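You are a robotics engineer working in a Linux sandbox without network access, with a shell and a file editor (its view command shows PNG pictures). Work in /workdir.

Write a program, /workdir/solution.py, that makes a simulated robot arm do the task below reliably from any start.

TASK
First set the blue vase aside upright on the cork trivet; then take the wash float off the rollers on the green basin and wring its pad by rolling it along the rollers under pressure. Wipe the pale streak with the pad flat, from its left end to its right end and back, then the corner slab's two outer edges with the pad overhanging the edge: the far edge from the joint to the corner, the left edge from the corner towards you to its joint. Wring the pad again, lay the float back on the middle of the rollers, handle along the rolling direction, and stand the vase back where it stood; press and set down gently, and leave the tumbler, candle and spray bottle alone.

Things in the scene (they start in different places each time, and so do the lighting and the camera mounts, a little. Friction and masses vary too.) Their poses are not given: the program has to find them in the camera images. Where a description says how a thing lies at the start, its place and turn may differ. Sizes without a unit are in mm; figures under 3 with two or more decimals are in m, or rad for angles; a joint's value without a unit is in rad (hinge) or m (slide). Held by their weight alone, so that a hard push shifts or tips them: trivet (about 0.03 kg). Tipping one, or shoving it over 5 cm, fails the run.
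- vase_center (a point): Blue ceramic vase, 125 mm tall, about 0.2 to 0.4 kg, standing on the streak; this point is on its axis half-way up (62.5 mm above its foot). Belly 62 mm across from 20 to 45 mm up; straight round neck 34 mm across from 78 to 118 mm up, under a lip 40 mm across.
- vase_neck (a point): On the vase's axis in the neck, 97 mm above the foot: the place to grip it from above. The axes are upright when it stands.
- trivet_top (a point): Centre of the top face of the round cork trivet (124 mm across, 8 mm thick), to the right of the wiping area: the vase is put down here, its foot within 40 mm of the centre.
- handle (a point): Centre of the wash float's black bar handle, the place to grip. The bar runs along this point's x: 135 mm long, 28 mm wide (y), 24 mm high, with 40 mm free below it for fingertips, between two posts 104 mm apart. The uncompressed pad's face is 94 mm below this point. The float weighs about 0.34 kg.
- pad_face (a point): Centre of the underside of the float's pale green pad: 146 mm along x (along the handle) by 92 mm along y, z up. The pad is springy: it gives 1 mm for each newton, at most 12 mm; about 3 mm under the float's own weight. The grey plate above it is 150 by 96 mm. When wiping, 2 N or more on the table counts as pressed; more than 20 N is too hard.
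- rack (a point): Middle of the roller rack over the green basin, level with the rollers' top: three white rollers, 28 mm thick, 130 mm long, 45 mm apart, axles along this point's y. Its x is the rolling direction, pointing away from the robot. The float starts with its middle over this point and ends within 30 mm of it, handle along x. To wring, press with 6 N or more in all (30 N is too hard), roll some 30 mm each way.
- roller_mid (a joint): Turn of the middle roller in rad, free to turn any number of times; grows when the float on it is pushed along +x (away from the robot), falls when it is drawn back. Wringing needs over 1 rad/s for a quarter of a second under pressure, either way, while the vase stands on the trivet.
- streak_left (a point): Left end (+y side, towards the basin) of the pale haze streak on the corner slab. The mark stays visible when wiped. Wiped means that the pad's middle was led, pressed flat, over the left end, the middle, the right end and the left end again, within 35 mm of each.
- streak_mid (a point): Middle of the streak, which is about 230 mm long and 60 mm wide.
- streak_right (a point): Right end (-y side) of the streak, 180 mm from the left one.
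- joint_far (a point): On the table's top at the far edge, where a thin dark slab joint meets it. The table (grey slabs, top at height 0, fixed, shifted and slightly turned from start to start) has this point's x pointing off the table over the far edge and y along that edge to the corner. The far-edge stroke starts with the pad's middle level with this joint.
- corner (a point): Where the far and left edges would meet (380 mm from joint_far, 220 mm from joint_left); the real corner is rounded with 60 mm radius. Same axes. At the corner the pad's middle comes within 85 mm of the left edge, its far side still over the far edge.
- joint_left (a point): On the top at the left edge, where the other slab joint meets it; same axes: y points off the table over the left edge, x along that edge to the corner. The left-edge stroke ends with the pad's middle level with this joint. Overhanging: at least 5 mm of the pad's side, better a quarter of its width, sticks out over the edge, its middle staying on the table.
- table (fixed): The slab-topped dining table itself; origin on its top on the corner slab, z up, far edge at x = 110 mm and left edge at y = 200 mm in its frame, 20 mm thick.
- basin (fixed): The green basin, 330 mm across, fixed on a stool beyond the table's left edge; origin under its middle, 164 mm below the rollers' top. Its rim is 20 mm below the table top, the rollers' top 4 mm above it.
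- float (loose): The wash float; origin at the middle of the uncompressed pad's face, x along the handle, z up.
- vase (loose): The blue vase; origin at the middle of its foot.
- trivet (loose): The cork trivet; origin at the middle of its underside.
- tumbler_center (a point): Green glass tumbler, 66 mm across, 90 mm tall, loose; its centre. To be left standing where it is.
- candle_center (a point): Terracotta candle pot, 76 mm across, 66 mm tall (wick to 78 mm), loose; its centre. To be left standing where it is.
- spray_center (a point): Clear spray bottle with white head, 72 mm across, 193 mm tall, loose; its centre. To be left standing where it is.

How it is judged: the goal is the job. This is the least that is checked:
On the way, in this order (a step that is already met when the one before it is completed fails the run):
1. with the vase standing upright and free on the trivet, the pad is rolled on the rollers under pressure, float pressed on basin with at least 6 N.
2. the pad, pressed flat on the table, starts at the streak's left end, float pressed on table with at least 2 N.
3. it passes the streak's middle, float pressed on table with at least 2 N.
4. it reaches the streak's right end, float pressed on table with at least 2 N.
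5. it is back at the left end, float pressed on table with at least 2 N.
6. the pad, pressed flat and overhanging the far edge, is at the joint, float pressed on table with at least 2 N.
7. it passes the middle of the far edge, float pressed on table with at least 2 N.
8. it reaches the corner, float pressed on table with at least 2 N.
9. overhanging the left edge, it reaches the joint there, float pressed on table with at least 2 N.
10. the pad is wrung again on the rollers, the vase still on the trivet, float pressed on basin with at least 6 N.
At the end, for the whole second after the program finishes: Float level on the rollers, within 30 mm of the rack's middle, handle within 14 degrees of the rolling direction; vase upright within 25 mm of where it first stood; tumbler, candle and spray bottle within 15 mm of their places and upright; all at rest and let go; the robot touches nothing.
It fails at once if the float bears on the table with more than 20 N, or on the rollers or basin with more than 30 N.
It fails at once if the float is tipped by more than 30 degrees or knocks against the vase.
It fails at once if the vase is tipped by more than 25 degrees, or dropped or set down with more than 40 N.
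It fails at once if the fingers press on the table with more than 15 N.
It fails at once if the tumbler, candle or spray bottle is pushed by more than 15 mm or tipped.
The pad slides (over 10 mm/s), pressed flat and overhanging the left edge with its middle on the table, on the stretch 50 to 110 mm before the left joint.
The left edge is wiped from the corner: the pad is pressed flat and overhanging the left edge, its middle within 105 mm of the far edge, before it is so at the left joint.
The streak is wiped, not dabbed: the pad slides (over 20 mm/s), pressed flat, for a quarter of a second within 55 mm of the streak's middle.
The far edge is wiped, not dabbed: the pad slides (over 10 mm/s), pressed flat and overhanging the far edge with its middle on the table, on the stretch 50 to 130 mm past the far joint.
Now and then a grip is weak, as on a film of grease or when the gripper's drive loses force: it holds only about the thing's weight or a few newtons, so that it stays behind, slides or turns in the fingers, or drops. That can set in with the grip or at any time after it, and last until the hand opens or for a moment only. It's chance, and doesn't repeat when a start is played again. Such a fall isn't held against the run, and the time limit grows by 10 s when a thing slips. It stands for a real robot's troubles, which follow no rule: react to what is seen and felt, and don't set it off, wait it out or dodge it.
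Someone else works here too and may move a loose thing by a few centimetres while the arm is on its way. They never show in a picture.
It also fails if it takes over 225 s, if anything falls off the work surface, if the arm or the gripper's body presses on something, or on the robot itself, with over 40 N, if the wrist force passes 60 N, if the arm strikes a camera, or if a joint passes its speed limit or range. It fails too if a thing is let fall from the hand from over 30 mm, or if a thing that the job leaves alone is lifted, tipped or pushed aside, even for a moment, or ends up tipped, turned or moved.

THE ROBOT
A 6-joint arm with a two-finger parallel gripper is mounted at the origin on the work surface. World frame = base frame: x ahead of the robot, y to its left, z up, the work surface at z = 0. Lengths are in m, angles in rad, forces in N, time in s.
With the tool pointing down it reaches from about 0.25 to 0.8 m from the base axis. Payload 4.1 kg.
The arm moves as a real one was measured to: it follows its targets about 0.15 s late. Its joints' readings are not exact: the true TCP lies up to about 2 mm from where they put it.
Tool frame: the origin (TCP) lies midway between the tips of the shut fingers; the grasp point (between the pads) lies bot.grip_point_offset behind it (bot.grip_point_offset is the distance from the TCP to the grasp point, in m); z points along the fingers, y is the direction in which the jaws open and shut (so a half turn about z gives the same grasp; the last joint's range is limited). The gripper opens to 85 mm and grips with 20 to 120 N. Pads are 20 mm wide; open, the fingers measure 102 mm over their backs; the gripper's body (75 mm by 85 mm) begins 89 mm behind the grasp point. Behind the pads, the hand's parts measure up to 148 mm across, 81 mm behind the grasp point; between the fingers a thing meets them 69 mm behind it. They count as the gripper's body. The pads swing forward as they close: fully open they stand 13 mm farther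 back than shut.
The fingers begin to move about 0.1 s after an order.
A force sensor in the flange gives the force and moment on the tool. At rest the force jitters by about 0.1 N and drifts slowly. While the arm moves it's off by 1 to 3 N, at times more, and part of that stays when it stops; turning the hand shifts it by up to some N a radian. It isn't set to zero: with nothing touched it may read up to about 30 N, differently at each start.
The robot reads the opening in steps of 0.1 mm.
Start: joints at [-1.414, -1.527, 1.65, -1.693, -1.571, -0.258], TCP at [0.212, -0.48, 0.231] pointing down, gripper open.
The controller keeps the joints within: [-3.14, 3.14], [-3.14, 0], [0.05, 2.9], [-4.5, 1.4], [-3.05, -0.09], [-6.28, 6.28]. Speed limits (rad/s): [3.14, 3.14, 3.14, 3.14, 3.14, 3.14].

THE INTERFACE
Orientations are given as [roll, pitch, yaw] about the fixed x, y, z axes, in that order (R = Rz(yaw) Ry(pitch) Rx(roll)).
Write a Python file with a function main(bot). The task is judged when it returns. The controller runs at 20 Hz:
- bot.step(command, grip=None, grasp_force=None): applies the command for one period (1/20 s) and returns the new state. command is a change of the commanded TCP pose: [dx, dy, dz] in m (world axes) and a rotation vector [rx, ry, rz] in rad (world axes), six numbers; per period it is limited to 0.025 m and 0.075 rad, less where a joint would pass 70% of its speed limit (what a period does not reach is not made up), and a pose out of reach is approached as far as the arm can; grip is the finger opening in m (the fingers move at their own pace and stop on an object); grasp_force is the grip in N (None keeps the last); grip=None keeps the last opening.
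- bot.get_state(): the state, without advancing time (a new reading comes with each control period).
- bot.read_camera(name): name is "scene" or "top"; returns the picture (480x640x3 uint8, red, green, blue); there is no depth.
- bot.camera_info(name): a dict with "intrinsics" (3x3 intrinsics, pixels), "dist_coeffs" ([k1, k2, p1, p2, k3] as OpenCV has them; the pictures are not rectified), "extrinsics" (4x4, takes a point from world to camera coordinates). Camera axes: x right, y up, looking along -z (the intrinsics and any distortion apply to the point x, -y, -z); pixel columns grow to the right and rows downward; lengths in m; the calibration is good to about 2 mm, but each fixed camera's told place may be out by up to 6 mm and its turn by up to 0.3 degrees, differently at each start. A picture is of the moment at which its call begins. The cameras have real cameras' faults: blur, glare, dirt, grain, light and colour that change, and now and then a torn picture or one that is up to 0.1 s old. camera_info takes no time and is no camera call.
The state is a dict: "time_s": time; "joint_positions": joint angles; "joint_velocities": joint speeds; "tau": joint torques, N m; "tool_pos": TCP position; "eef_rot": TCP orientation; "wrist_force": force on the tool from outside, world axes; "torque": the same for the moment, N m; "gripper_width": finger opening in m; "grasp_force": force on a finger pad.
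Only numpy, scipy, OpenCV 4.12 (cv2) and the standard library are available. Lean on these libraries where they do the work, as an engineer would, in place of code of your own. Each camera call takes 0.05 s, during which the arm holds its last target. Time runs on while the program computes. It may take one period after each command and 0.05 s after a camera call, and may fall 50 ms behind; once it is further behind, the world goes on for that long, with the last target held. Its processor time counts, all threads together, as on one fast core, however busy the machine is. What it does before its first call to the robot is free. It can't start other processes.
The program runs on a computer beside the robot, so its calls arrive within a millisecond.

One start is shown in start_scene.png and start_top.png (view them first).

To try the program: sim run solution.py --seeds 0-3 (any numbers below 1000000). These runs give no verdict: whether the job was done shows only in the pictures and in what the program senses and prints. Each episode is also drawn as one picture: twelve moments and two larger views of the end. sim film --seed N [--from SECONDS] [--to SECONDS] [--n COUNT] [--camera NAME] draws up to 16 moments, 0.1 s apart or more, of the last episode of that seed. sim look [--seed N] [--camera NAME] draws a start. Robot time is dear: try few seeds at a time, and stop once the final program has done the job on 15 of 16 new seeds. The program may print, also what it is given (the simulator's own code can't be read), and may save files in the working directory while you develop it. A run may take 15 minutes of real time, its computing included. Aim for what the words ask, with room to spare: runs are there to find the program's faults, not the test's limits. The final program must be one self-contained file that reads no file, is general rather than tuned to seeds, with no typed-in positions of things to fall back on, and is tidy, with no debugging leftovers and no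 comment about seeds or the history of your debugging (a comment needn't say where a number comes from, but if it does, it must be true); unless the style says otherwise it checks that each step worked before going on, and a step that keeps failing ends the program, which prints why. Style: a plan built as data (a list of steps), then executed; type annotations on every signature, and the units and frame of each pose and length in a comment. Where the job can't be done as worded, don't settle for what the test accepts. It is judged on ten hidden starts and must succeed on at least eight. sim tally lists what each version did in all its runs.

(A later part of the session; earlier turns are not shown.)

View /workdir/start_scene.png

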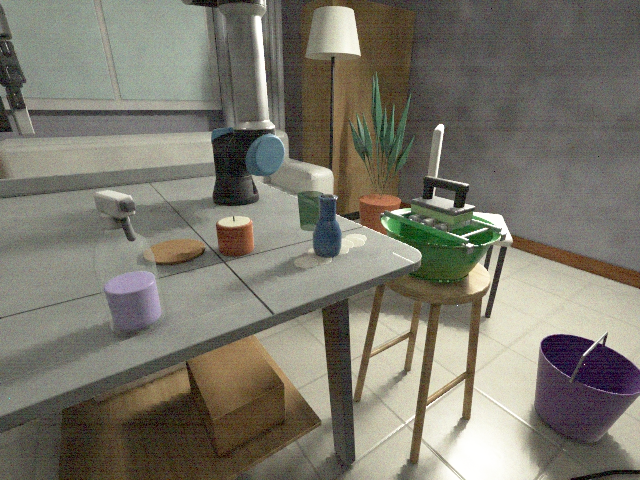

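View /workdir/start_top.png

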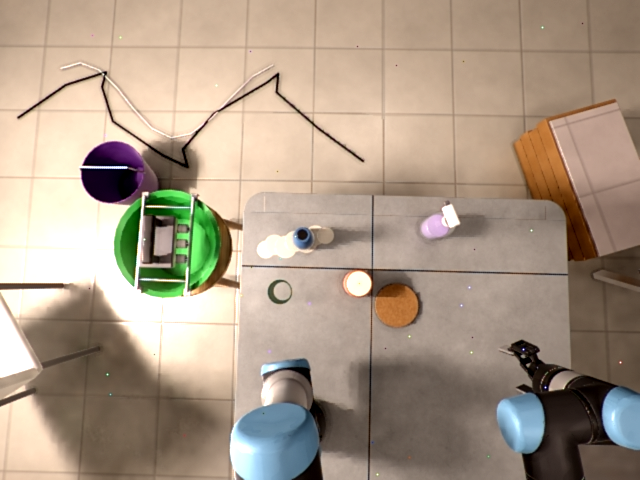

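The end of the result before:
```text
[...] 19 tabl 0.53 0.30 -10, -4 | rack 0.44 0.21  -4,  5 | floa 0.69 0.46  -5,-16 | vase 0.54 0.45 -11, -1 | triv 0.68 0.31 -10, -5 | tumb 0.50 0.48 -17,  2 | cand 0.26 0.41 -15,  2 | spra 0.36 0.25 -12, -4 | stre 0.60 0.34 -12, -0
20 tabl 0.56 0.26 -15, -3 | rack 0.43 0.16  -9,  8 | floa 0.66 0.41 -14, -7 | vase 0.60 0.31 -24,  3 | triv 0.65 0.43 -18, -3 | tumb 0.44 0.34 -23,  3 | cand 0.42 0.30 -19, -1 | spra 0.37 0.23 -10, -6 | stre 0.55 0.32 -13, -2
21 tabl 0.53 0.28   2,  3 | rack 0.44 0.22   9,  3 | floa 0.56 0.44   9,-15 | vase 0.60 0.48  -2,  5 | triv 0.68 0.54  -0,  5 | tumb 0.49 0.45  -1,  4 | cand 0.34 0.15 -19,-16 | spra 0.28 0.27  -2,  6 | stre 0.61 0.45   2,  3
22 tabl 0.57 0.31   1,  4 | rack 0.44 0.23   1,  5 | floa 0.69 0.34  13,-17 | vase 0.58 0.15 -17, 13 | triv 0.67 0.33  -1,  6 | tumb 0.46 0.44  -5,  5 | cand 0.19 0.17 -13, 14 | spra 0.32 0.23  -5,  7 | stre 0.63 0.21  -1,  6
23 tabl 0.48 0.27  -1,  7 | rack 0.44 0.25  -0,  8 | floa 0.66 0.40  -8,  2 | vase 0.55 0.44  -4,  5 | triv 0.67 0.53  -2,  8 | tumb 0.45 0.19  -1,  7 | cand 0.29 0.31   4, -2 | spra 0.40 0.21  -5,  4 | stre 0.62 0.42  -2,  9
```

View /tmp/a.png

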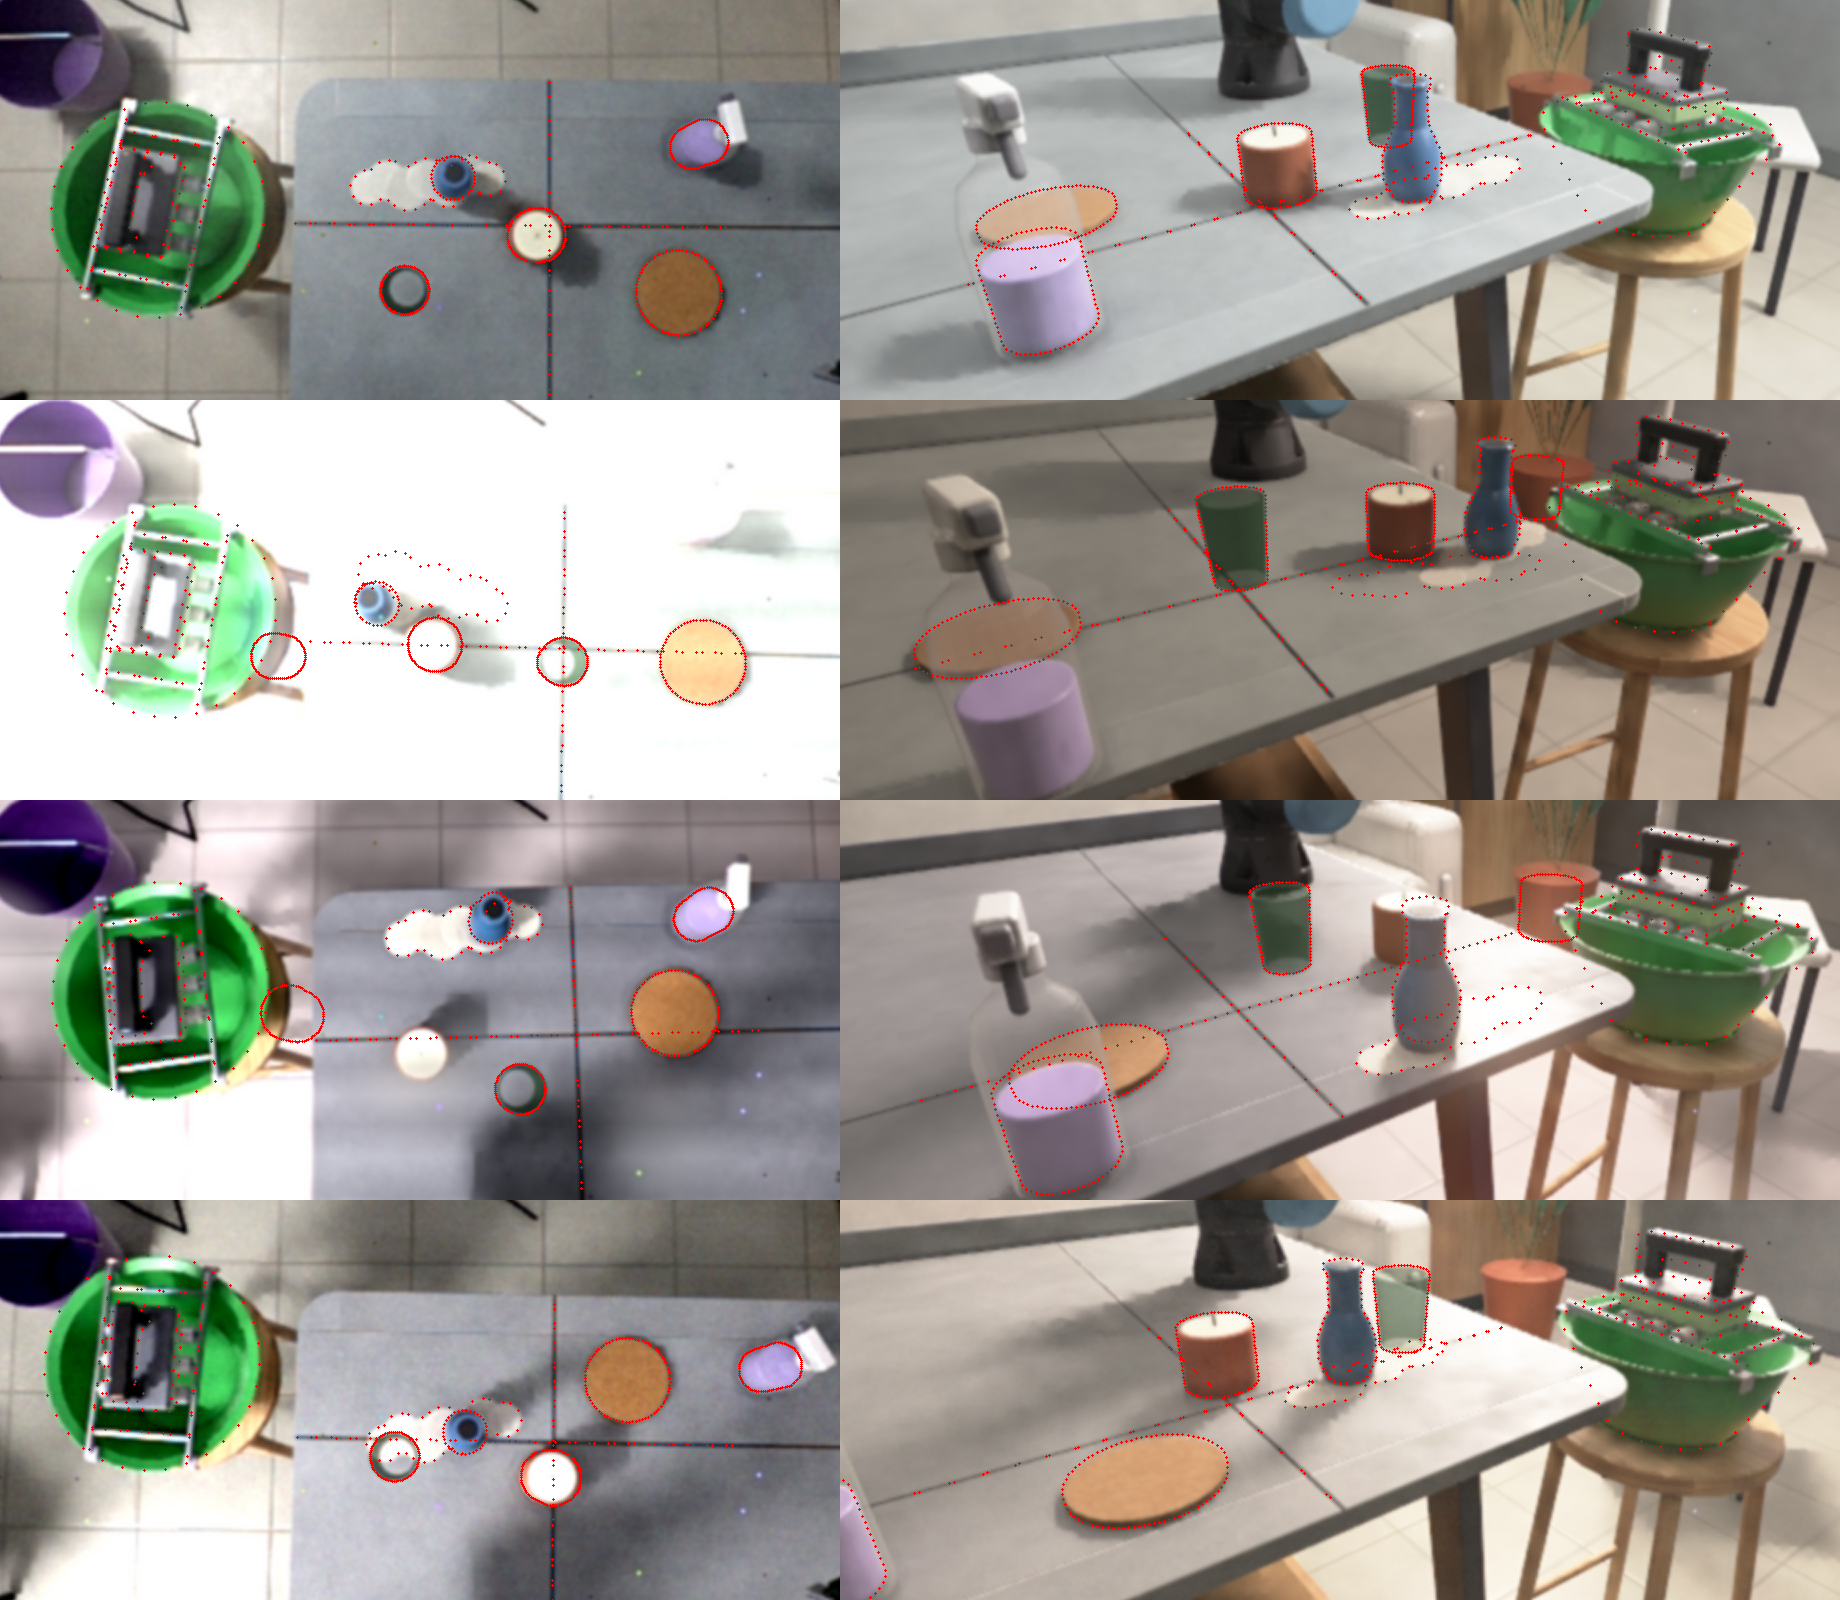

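```bash
cd /workdir; cat > dev/tune.py <<'E'
import sys,time,pickle;sys.path.insert(0,'/workdir/dev')
from t1 import *
R=pickle.load(open('/tmp/R.pk','rb'))
good=[0,2,3,4,5,7,8,12,14,15,16,17,19,20,21,23]
def ba(V,o):
    obs=[('table',np.array([-.11,.18,0])),('table',np.array([.1,-.18,0])),('table',np.array([-.11,-.18,0])),('table',np.array([-.11,-.4,0])),('trivet',np.array([0,0,.004]))]
    px=np.array([[v.camera.project(to_world(o[n][k][0],p)) for n,p in obs] for k,v in enumerate(V)])
    P0=np.array([to_world(o[n][0][0],p) for n,p in obs])
    def res(x):
        P=P0.copy();P[:,:2]+=x[12:].reshape(-1,2);r=[]
        for k,v in enumerate(V):
            v.camera.correct(x[6*k:6*k+6]);r+=[(v.camera.project(P)-px[k]).ravel()/.3,x[6*k:6*k+6]/([.003]*3+[.0026]*3)]
        return np.concatenate(r)
    s=optimize.least_squares(res,np.zeros(12+2*len(obs)),x_scale=1e-3);r=res(s.x);return s.x[:12],s.cost
VS={i:views(i) for i in good}
for i in good:
    x,c=ba(VS[i],R[i][0]); 
    if __name__=='__main__':print(i,np.round(x*1e3,1),round(c,1))
B={
'vase':(lambda p:[lathe(BLUE,(0,p[0]),(p[3],p[4]),(.02,.031),(.045,.031),(p[1],p[2]),(.078,.017)),lathe(BLUE,(.078,.017),(.118,.017)),lathe(BLUE,(.118,.02),(.125,.02))],[.022,.06,.027,.008,.028]),
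'tumbler':(lambda p:[lathe(GREEN,(p[1],p[0]),(.09,p[2]))],[.027,0,.033]),
'candle':(lambda p:[lathe(RED,(0,p[0]),(p[1],p[2])),lathe(PALE,(p[3],p[4]))],[.037,.064,.037,.066,.033]),
'spray':(lambda p:[lathe(PURPLE,(p[0],p[2]),(p[1],p[2]))],[.004,.07,.032]),
'float':(lambda p:[box(ANY_COLOUR,.146,.092,(p[0],p[1])),box(PURPLE,.15,.096,(p[1],p[2])),*(box(DARK,p[3],p[4],(p[2],p[6]),(x,0)) for x in(-p[5],p[5])),box(DARK,p[8],p[9],(p[6],p[7]))],[.003,.03,.042,.022,.022,.052,.082,.106,.135,.028]),
'rack':(lambda p:[lathe(GREEN,(p[0],p[1]),(p[7],p[8]),(p[2],p[3])),*(line(PURPLE,(-.14,y,p[5]),(.14,y,p[5])) for y in(-p[4],p[4])),*(line(PURPLE,(x,-.06,p[9]),(x,.06,p[9])) for x in(-p[6],p[6]))],[-.164,.09,-.024,.165,.073,-.01,.107,-.1,.13,-.014]),
'streak':(lambda p:[lathe(PALE,(0,r),at=(x,y)) for x,y,r in zip([0,*p[7:],0],np.linspace(.09,-.09,7),p[:7])],[.026,.03,.033,.031,.032,.03,.025,.009,-.006,.006,-.006,.007]),
}
def job(n):
    f,p=B[n];p=np.array(p,float);mv=XYA if n in('float','rack','streak') else XY
    poses={i:R[i][0][n][0][0] for i in good}
    def sc(p): return np.mean([v.match(v.outline(f(p),poses[i],300),poses[i][None],1.3)[0] for i in good for v in VS[i]])
    for it in range(7):
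        for i in good: poses[i]=refine(VS[i],f(p),poses[i],mv)[0]
        s=sc(p)
        for k in range(len(p)):
            for d in (.002,-.002,.0007,-.0007):
                q=p.copy();q[k]+=d;t=sc(q)
                if t>s+2e-4:p,s=q,t
    return n,np.round(p*1e3,1),s,poses
if __name__=='__main__':
    out={}
    for n,p,s,poses in Pool(4).map(job,B,1): print(n,p,s);out[n]=poses
    for i in good: print(i,np.round(to_local(out['rack'][i],out['float'][i][:2])*1e3,1),np.round(np.degrees([out['rack'][i][3],out['float'][i][3]]),1),out['rack'][i][:2].round(3),'table',R[i][0]['table'][0][0].round(3),'vase in streak',(to_local(out['streak'][i],out['vase'][i][:2])*1e3).round(),np.degrees(out['streak'][i][3]).round())
E
export OMP_NUM_THREADS=1 OPENBLAS_NUM_THREADS=1; time python3 dev/tune.py
```

```text
0 [ 2.8 -3.4  2.4 -2.7 -3.2  0.7 -2.8  3.4  1.5 -0.1 -0.7 -1.4] 5.4
2 [ 0.6  1.5 -0.3  0.1  1.8  1.7 -0.6 -1.5  0.4 -0.5 -0.6 -0.8] 4.9
3 [-1.5  0.3 -1.2  1.2  0.5  0.6  1.5 -0.3  1.   0.7 -0.7 -0.8] 4.7
4 [ 0.1 -0.3  0.  -0.1 -0.4  1.3 -0.1  0.3  0.4  0.2 -1.2 -0.8] 1.2
5 [-1.2  0.9 -0.6  1.5  0.5  2.7  1.2 -0.9 -1.1  0.1 -2.  -2. ] 5.2
7 [-0.8  1.2 -0.8  0.7  1.2 -0.7  0.8 -1.2 -0.4  0.   0.7  0.6] 0.6
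8 [ 2.7  0.5  0.6 -2.7  1.  -0.5 -2.7 -0.5  2.4  0.4  1.2  0.6] 13.6
12 [-1.8 -0.6 -0.9  1.2 -0.4 -0.9  1.8  0.6  0.6  0.6 -0.   0.6] 2.5
14 [-0.4 -0.7 -0.2  0.2 -0.8  0.2  0.4  0.7  0.6  0.  -0.2 -1. ] 2.0
15 [ 0.6 -1.5  0.7 -0.6 -1.6 -0.8 -0.6  1.5  0.6 -0.1  0.3  0.6] 2.5
16 [ 2.6 -1.6  1.7 -2.3 -1.6  0.6 -2.6  1.6  0.8 -0.5 -0.3 -0.3] 3.1
17 [ 4.   2.   1.2 -3.4  1.7  1.2 -4.  -2.   1.5 -0.1  0.9 -0.2] 10.0
19 [-2.6 -1.3 -0.8  2.3 -1.  -0.8  2.6  1.3 -0.6  0.1 -0.6  0.3] 2.3
20 [-4.  -1.  -1.8  3.4 -0.7  0.8  4.   1.  -0.4  1.  -2.7  0.1] 6.1
21 [ 0.4  0.9 -0.1 -0.1  1.1 -0.6 -0.4 -0.9 -0.  -0.6  0.9  0.7] 1.7
23 [-0.2  2.  -0.8  0.4  2.1  0.8  0.2 -2.   0.  -0.  -0.  -0.2] 2.0
vase [22.  57.3 25.  10.7 26. ] 0.5047768
tumbler [25.   1.3 33. ] 0.42530328
candle [35.  64.7 41.  66.  34.3] 0.49677524
spray [ 7.4 66.  31.3] 0.34634936
float [  4.3  32.   41.3  21.3  22.7  52.   85.3  97.9 129.6  31.4] 0.59840405
rack [-166.    94.7  -20.7  161.    74.4   -8.   109.6  -97.3  127.3  -16. ] 0.35653353
streak [26. 30. 33. 31. 34. 30. 25.  9. -6.  6. -4.  7.] 0.49374995
0 [-1.3 -4.1] [-2.2 -2.5] [0.487 0.402] table [0.531 0.008 0.    0.037] vase in streak [ -5. -10.] 10.0
2 [ 1.6 -4.3] [-8.1 -8.1] [0.468 0.401] table [ 0.524 -0.027  0.     0.005] vase in streak [-3. 15.] 10.0
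3 [-4.4  1.8] [-10.1 -14.3] [0.511 0.409] table [ 0.534 -0.021  0.    -0.035] vase in streak [10. 18.] -2.0
4 [-6.5  7.5] [-10.4 -12.7] [0.466 0.398] table [ 0.544 -0.004  0.    -0.02 ] vase in streak [-1. -0.] 18.0
5 [3.6 7. ] [-7.5 -7.9] [0.503 0.401] table [ 0.544 -0.015  0.    -0.039] vase in streak [11. 44.] -20.0
7 [4.6 8.5] [7.5 7.1] [0.48  0.408] table [ 0.538 -0.005  0.    -0.02 ] vase in streak [11. 30.] -19.0
8 [-8.9 -1.5] [-3.3 -4.9] [0.538 0.4  ] table [ 0.531 -0.004  0.     0.02 ] vase in streak [-4.  8.] -4.0
12 [2.6 7.2] [-11.4 -10.3] [0.468 0.41 ] table [ 0.55  -0.002  0.    -0.02 ] vase in streak [  0. -39.] 4.0
14 [-3.1  9.4] [5.8 4.5] [0.507 0.407] table [ 0.543 -0.014  0.     0.032] vase in streak [-4. 16.] 19.0
15 [-2.9  6.8] [-3.3 -2.2] [0.507 0.397] table [ 0.54  -0.002  0.    -0.034] vase in streak [ -1. -27.] 10.0
16 [ 1.9 -3.6] [2.3 2.2] [0.476 0.403] table [ 0.539 -0.019  0.    -0.01 ] vase in streak [ 3. 12.] -8.0
17 [-9.6  3.9] [7.9 8.1] [0.515 0.394] table [ 0.534 -0.022  0.    -0.015] vase in streak [  2. -34.] 21.0
19 [-3.3  9.1] [1. 1.] [0.482 0.408] table [ 0.537  0.004  0.    -0.032] vase in streak [-0. -4.] -17.0
20 [4.7 8.9] [-9.1 -8.8] [0.508 0.415] table [ 0.548 -0.007  0.    -0.035] vase in streak [ -2. -31.] -30.0
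21 [ 2.5 -3. ] [11.3 10. ] [0.493 0.394] table [ 0.528 -0.022  0.     0.002] vase in streak [  9. -50.] -16.0
23 [ 1.6 -0.3] [-7.4 -8.4] [0.513 0.408] table [ 0.541 -0.016  0.    -0.034] vase in streak [ 3. 18.] -14.0

real	0m41.153s
user	1m22.103s
sys	0m0.342s
```

```bash
cd /workdir; cat > dev/grab3.py <<'E'
import numpy as np, time, pickle
from scipy.spatial.transform import Rotation as Ro
def main(bot):
    d={}
    for c in ("top","scene"):
        for k,v in bot.camera_info(c).items(): d[c+"_"+k]=np.array(v)
    s=bot.get_state(); P=[np.array(s['tool_pos']),Ro.from_euler('xyz',s['eef_rot'])]
    shots=[]
    def go(p,R,T,grip=None):
        n=int(T*20);dp=np.array(p)-P[0];dr=(R*P[1].inv()).as_rotvec();u0=0
        for k in range(1,n+1):
            u=(1-np.cos(np.pi*k/n))/2
            s=bot.step(np.r_[dp,dr]*(u-u0),grip=grip);u0=u
        P[:]=np.array(p),R
        for k in range(10): bot.step(np.zeros(6))
    def shot(n):
        shots.append(dict(state=bot.get_state(),top=np.array([bot.read_camera('top') for _ in range(n)]),scene=np.array([bot.read_camera('scene') for _ in range(n)])))
    down=lambda y:Ro.from_euler('xyz',[np.pi,0,y])
    shot(5)
    c=np.linalg.inv(d['top_extrinsics'])[:3,3]
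    go([c[0],c[1],.23],down(-.7),2,0.);shot(3)
    go([.52,.05,.16],down(-.7),1.2);shot(3)
    pickle.dump((d,shots),open("/workdir/data/k_%d.pk"%int(time.time()*1000),'wb'))
E
sim run dev/grab3.py --seeds 9,11,22,24,25,26,27,28 2>&1| grep -c ran
cat > /tmp/v.py <<'E'
import sys;sys.path.insert(0,'/workdir/dev')
from common import *
import pickle
A=[];B=[];C=[]
for f in sorted(glob.glob('/workdir/data/k_*')):
  d,shots=pickle.load(open(f,'rb'))
  def crop(n,j,dz,r,diff=False):
    c=Cam(dict(d,**{n:shots[j][n]}),n);u,v=c.proj(shots[j]['state']['tool_pos']+[0,0,dz]);im=c.img
    if diff: im=np.clip(np.abs(np.log(im+20.)-np.log(np.median(shots[0][n],0)+20)).mean(-1,keepdims=True).repeat(3,-1)*500,0,255).astype(np.uint8)
    k=240/(2*r);M=np.array([[k,0,120-k*u],[0,k,120-k*v]])
    im=cv2.warpAffine(im,M,(240,240),flags=cv2.INTER_CUBIC);cv2.drawMarker(im,(120,120),(255,0,0),0,10);return im
  A.append(np.vstack([crop('top',1,.35,45),crop('scene',1,0,40),crop('scene',2,0,40),crop('scene',2,0,40,True)]))
cv2.imwrite('/tmp/a.png',np.hstack(A)[...,::-1])
E
python3 /tmp/v.py
```

View /tmp/a.png

```text
8
```

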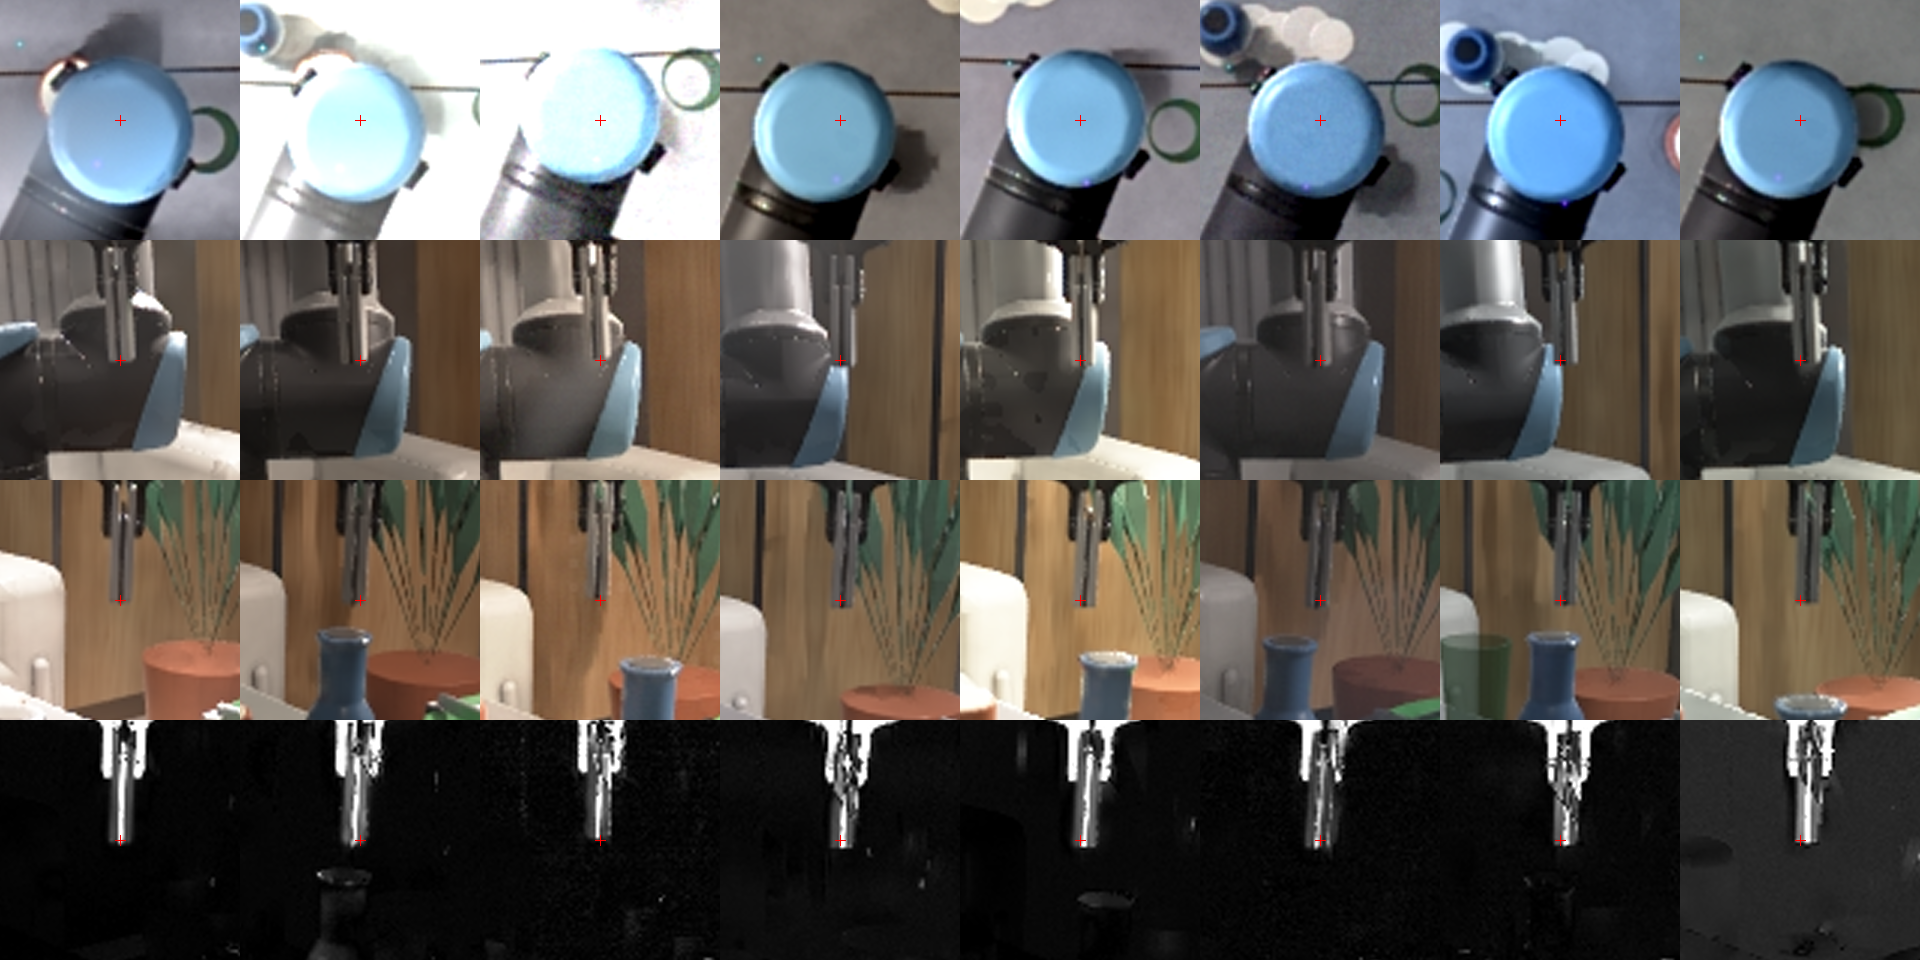

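```bash
cd /workdir; cat > dev/tune2.py <<'E'
import sys,time,pickle;sys.path.insert(0,'/workdir/dev')
from t1 import *
D=[pickle.load(open(f,'rb')) for f in sorted(glob.glob('/workdir/data/k_*'))]
def cam(d,n): return Camera({k:d[n+'_'+k] for k in('intrinsics','dist_coeffs','extrinsics')})
q=D[0][1][0]['state']['joint_positions'];print('flange z',.1625-.425*np.sin(q[1])-.3922*np.sin(q[1]+q[2])-.0996,D[0][1][0]['state']['tool_pos'])
def change(v,b):
    d=v.image-b.image;d=np.abs(d-np.median(d[::4,::4],(0,1))).mean(-1,keepdims=True)
    return View(v.camera,np.repeat(np.tanh(d/.25),3,-1).astype(np.float32)*.5)
def tune(f,p,VS,P0,mv,draw=None):
    p=np.array(p,float);poses=list(P0)
    def sc(p): return np.mean([v.match(v.outline(f(p),q,300),q[None],1.3)[0] for v,q in zip(VS,poses)])
    for it in range(6):
        for i,v in enumerate(VS):
            c=P0[i]+lattice(span(3,.5),span(3,.5)).reshape(-1,2)@mv[i]
            poses[i]=refine([v],f(p),c[v.match(v.outline(f(p),P0[i],200),c,2).argmax()],mv[i]/2)[0]
        s=sc(p)
        for k in range(len(p)):
            for d in (.002,-.002,.0007,-.0007):
                q=p.copy();q[k]+=d;t=sc(q)
                if t>s+2e-4:p,s=q,t
    print(np.round(p*1e3,1),s,[round(float(v.match(v.outline(f(p),q,300),q[None],1.3)[0]),2) for v,q in zip(VS,poses)])
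    ims=[]
    for v,q in zip(VS,poses):
        u,w=v.camera.project(q[:3]+[0,0,draw]);k=2.4;M=np.array([[k,0,120-k*u],[0,k,120-k*w]])
        im=cv2.warpAffine(np.clip(np.exp(v.image)-20 if v.image.max()>1 else v.image*500,0,255).astype(np.uint8),M,(240,240))
        for a in v.camera.project(to_world(q,v.outline(f(p),q,80).points)): cv2.circle(im,tuple((M@[*a,1]).round().astype(int).tolist()),1,(255,0,0),-1)
        ims.append(im)
    IM.append(np.hstack(ims))
    return np.array([to_local(a,b[:3]) for a,b in zip(P0,poses)])*1e3
IM=[]
VS=[View.of(cam(d,'top'),s[1]['top']) for d,s in D]
P0=[np.r_[s[1]['state']['tool_pos'],s[1]['state']['joint_positions'][0]] for d,s in D]
a=tune(lambda p:[lathe(BLUE,(.35,p[0]))],[.038],VS,P0,[XY]*8,.35);print(a.round(1),a.mean(0),a.std(0))
P1=[np.r_[s[1]['state']['tool_pos'],-.7] for d,s in D]
b=tune(lambda p:[box(DARK,p[0],p[1],(.1,.101),(0,y)) for y in(-p[2],p[2])],[.03,.012,.062],VS,P1,[XY]*8,.35)
b=np.array([turned(x,-.7-p[3]) for x,p in zip(b,P0)]);print(b.round(1),(a-b).mean(0),(a-b).std(0))
VS=[change(View.of(cam(d,'scene'),s[2]['scene']),View.of(cam(d,'scene'),s[0]['scene'])) for d,s in D]
P0=[np.r_[s[2]['state']['tool_pos'],-.7] for d,s in D]
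mv=np.array([[*turned([0,.004,0],-.7),0],[0,0,.004,0]])
def prism(x,*rings): return Part(np.array([[sx*x/2,sy*y,z] for z,y in rings for sx in(-1,1) for sy in(-1,1)]),PALE)
a=tune(lambda p:[prism(.02,(0,p[0]),(.07,p[0])),prism(.02,(p[1],p[2]),(.07,p[2])),prism(.03,(p[3],p[4]),(p[5],p[6]),(p[7],p[6]))],[.007,.038,.013,.07,.022,.11,.062,.125],VS,P0,[mv]*8,.06);print(a.round(1),a.mean(0),a.std(0))
cv2.imwrite('/tmp/a.png',np.vstack(IM)[...,::-1])
E
export OMP_NUM_THREADS=1 OPENBLAS_NUM_THREADS=1; time python3 dev/tune2.py
```

View /tmp/a.png

```text
flange z 0.4395618125134686 [ 0.21157723 -0.48046715  0.23114982]
[39.4] 0.47306824 [0.43, 0.32, 0.32, 0.59, 0.52, 0.53, 0.52, 0.55]
[[-7.  -2.7  0. ]
 [-7.9  1.4  0. ]
 [-0.4  6.4  0. ]
 [-9.9  6.4  0. ]
 [-1.3  3.8  0. ]
 [-5.9  1.2  0. ]
 [-9.4  2.   0. ]
 [-8.6  4.6  0. ]] [-6.31379244  2.89770575  0.        ] [3.36781057 2.85979517 0.        ]
[23.9  6.  58.6] 0.82122815 [0.84, 0.81, 0.77, 0.87, 0.88, 0.64, 0.87, 0.9]
[[-2.8 -3.4  0. ]
 [-6.1 -2.4  0. ]
 [ 5.   7.8  0. ]
 [-7.8  5.8  0. ]
 [ 3.9  1.6  0. ]
 [-4.3 -2.5  0. ]
 [-7.2 -1.4  0. ]
 [-5.1  4.   0. ]] [-3.26113945  1.70162779  0.        ] [1.45521376 1.76340517 0.        ]
[  8.4  36.   13.7  71.4  25.3 112.7  59.9 127.1] 0.5325377 [0.54, 0.53, 0.54, 0.53, 0.54, 0.5, 0.55, 0.55]
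[[ 0.   0.   4.5]
 [-0.  -4.8  4.3]
 [-0.  -2.5  6.5]
 [ 0.   1.3 -0.3]
 [-0.   2.2  2.3]
 [-0.  -2.   1.8]
 [-0.   3.   2. ]
 [-0.   4.2  3. ]] [-1.66289508e-14  1.87500000e-01  3.00000000e+00] [4.94549803e-14 2.87703732e+00 1.92840608e+00]

real	0m5.142s
user	0m4.958s
sys	0m0.146s
```

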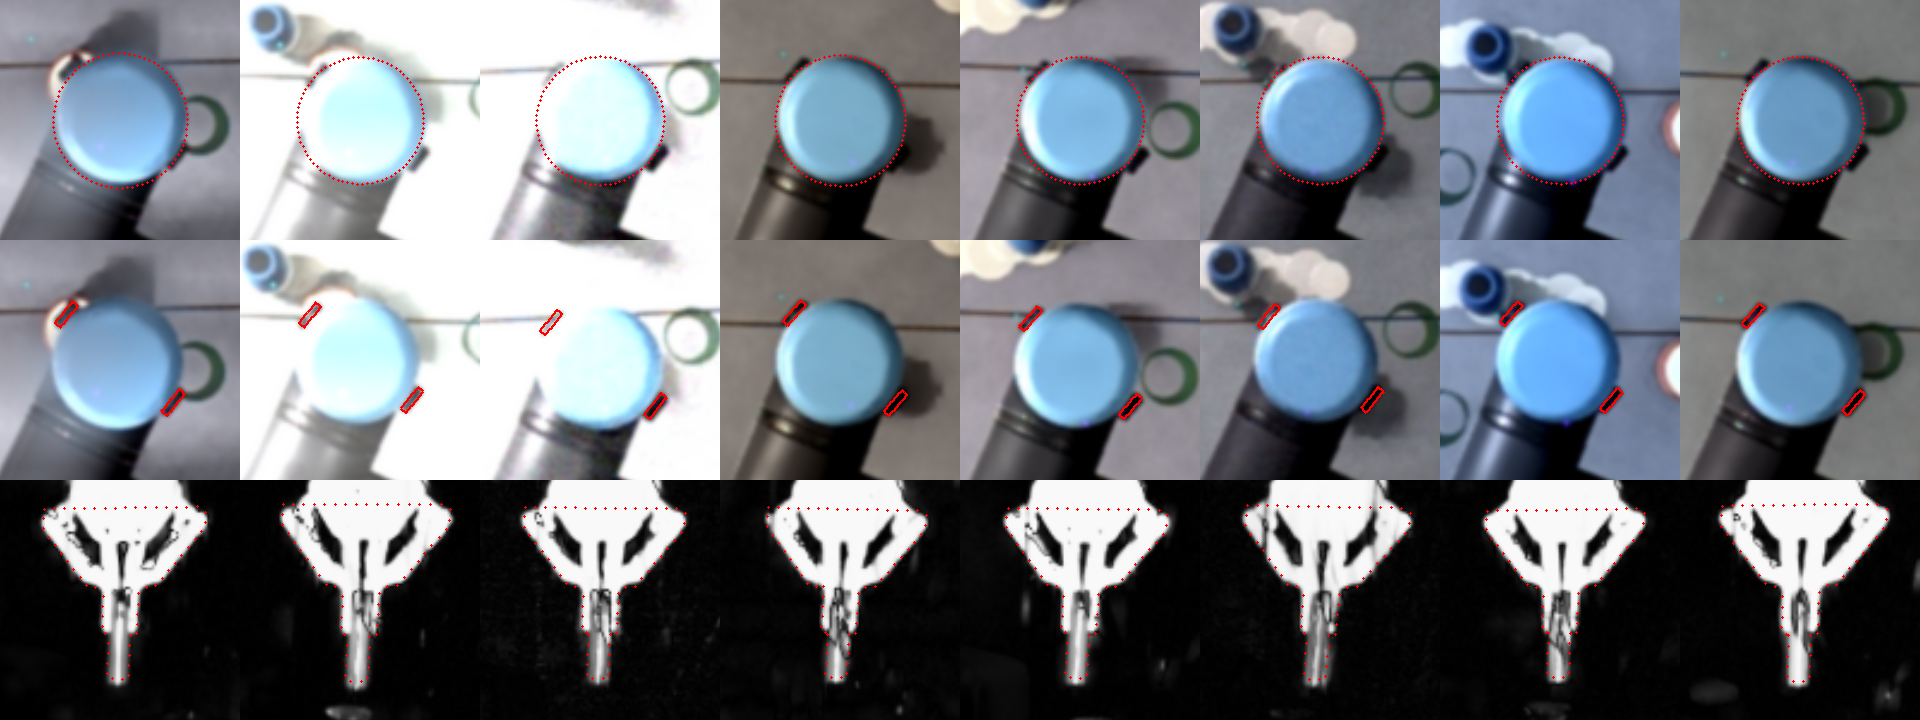

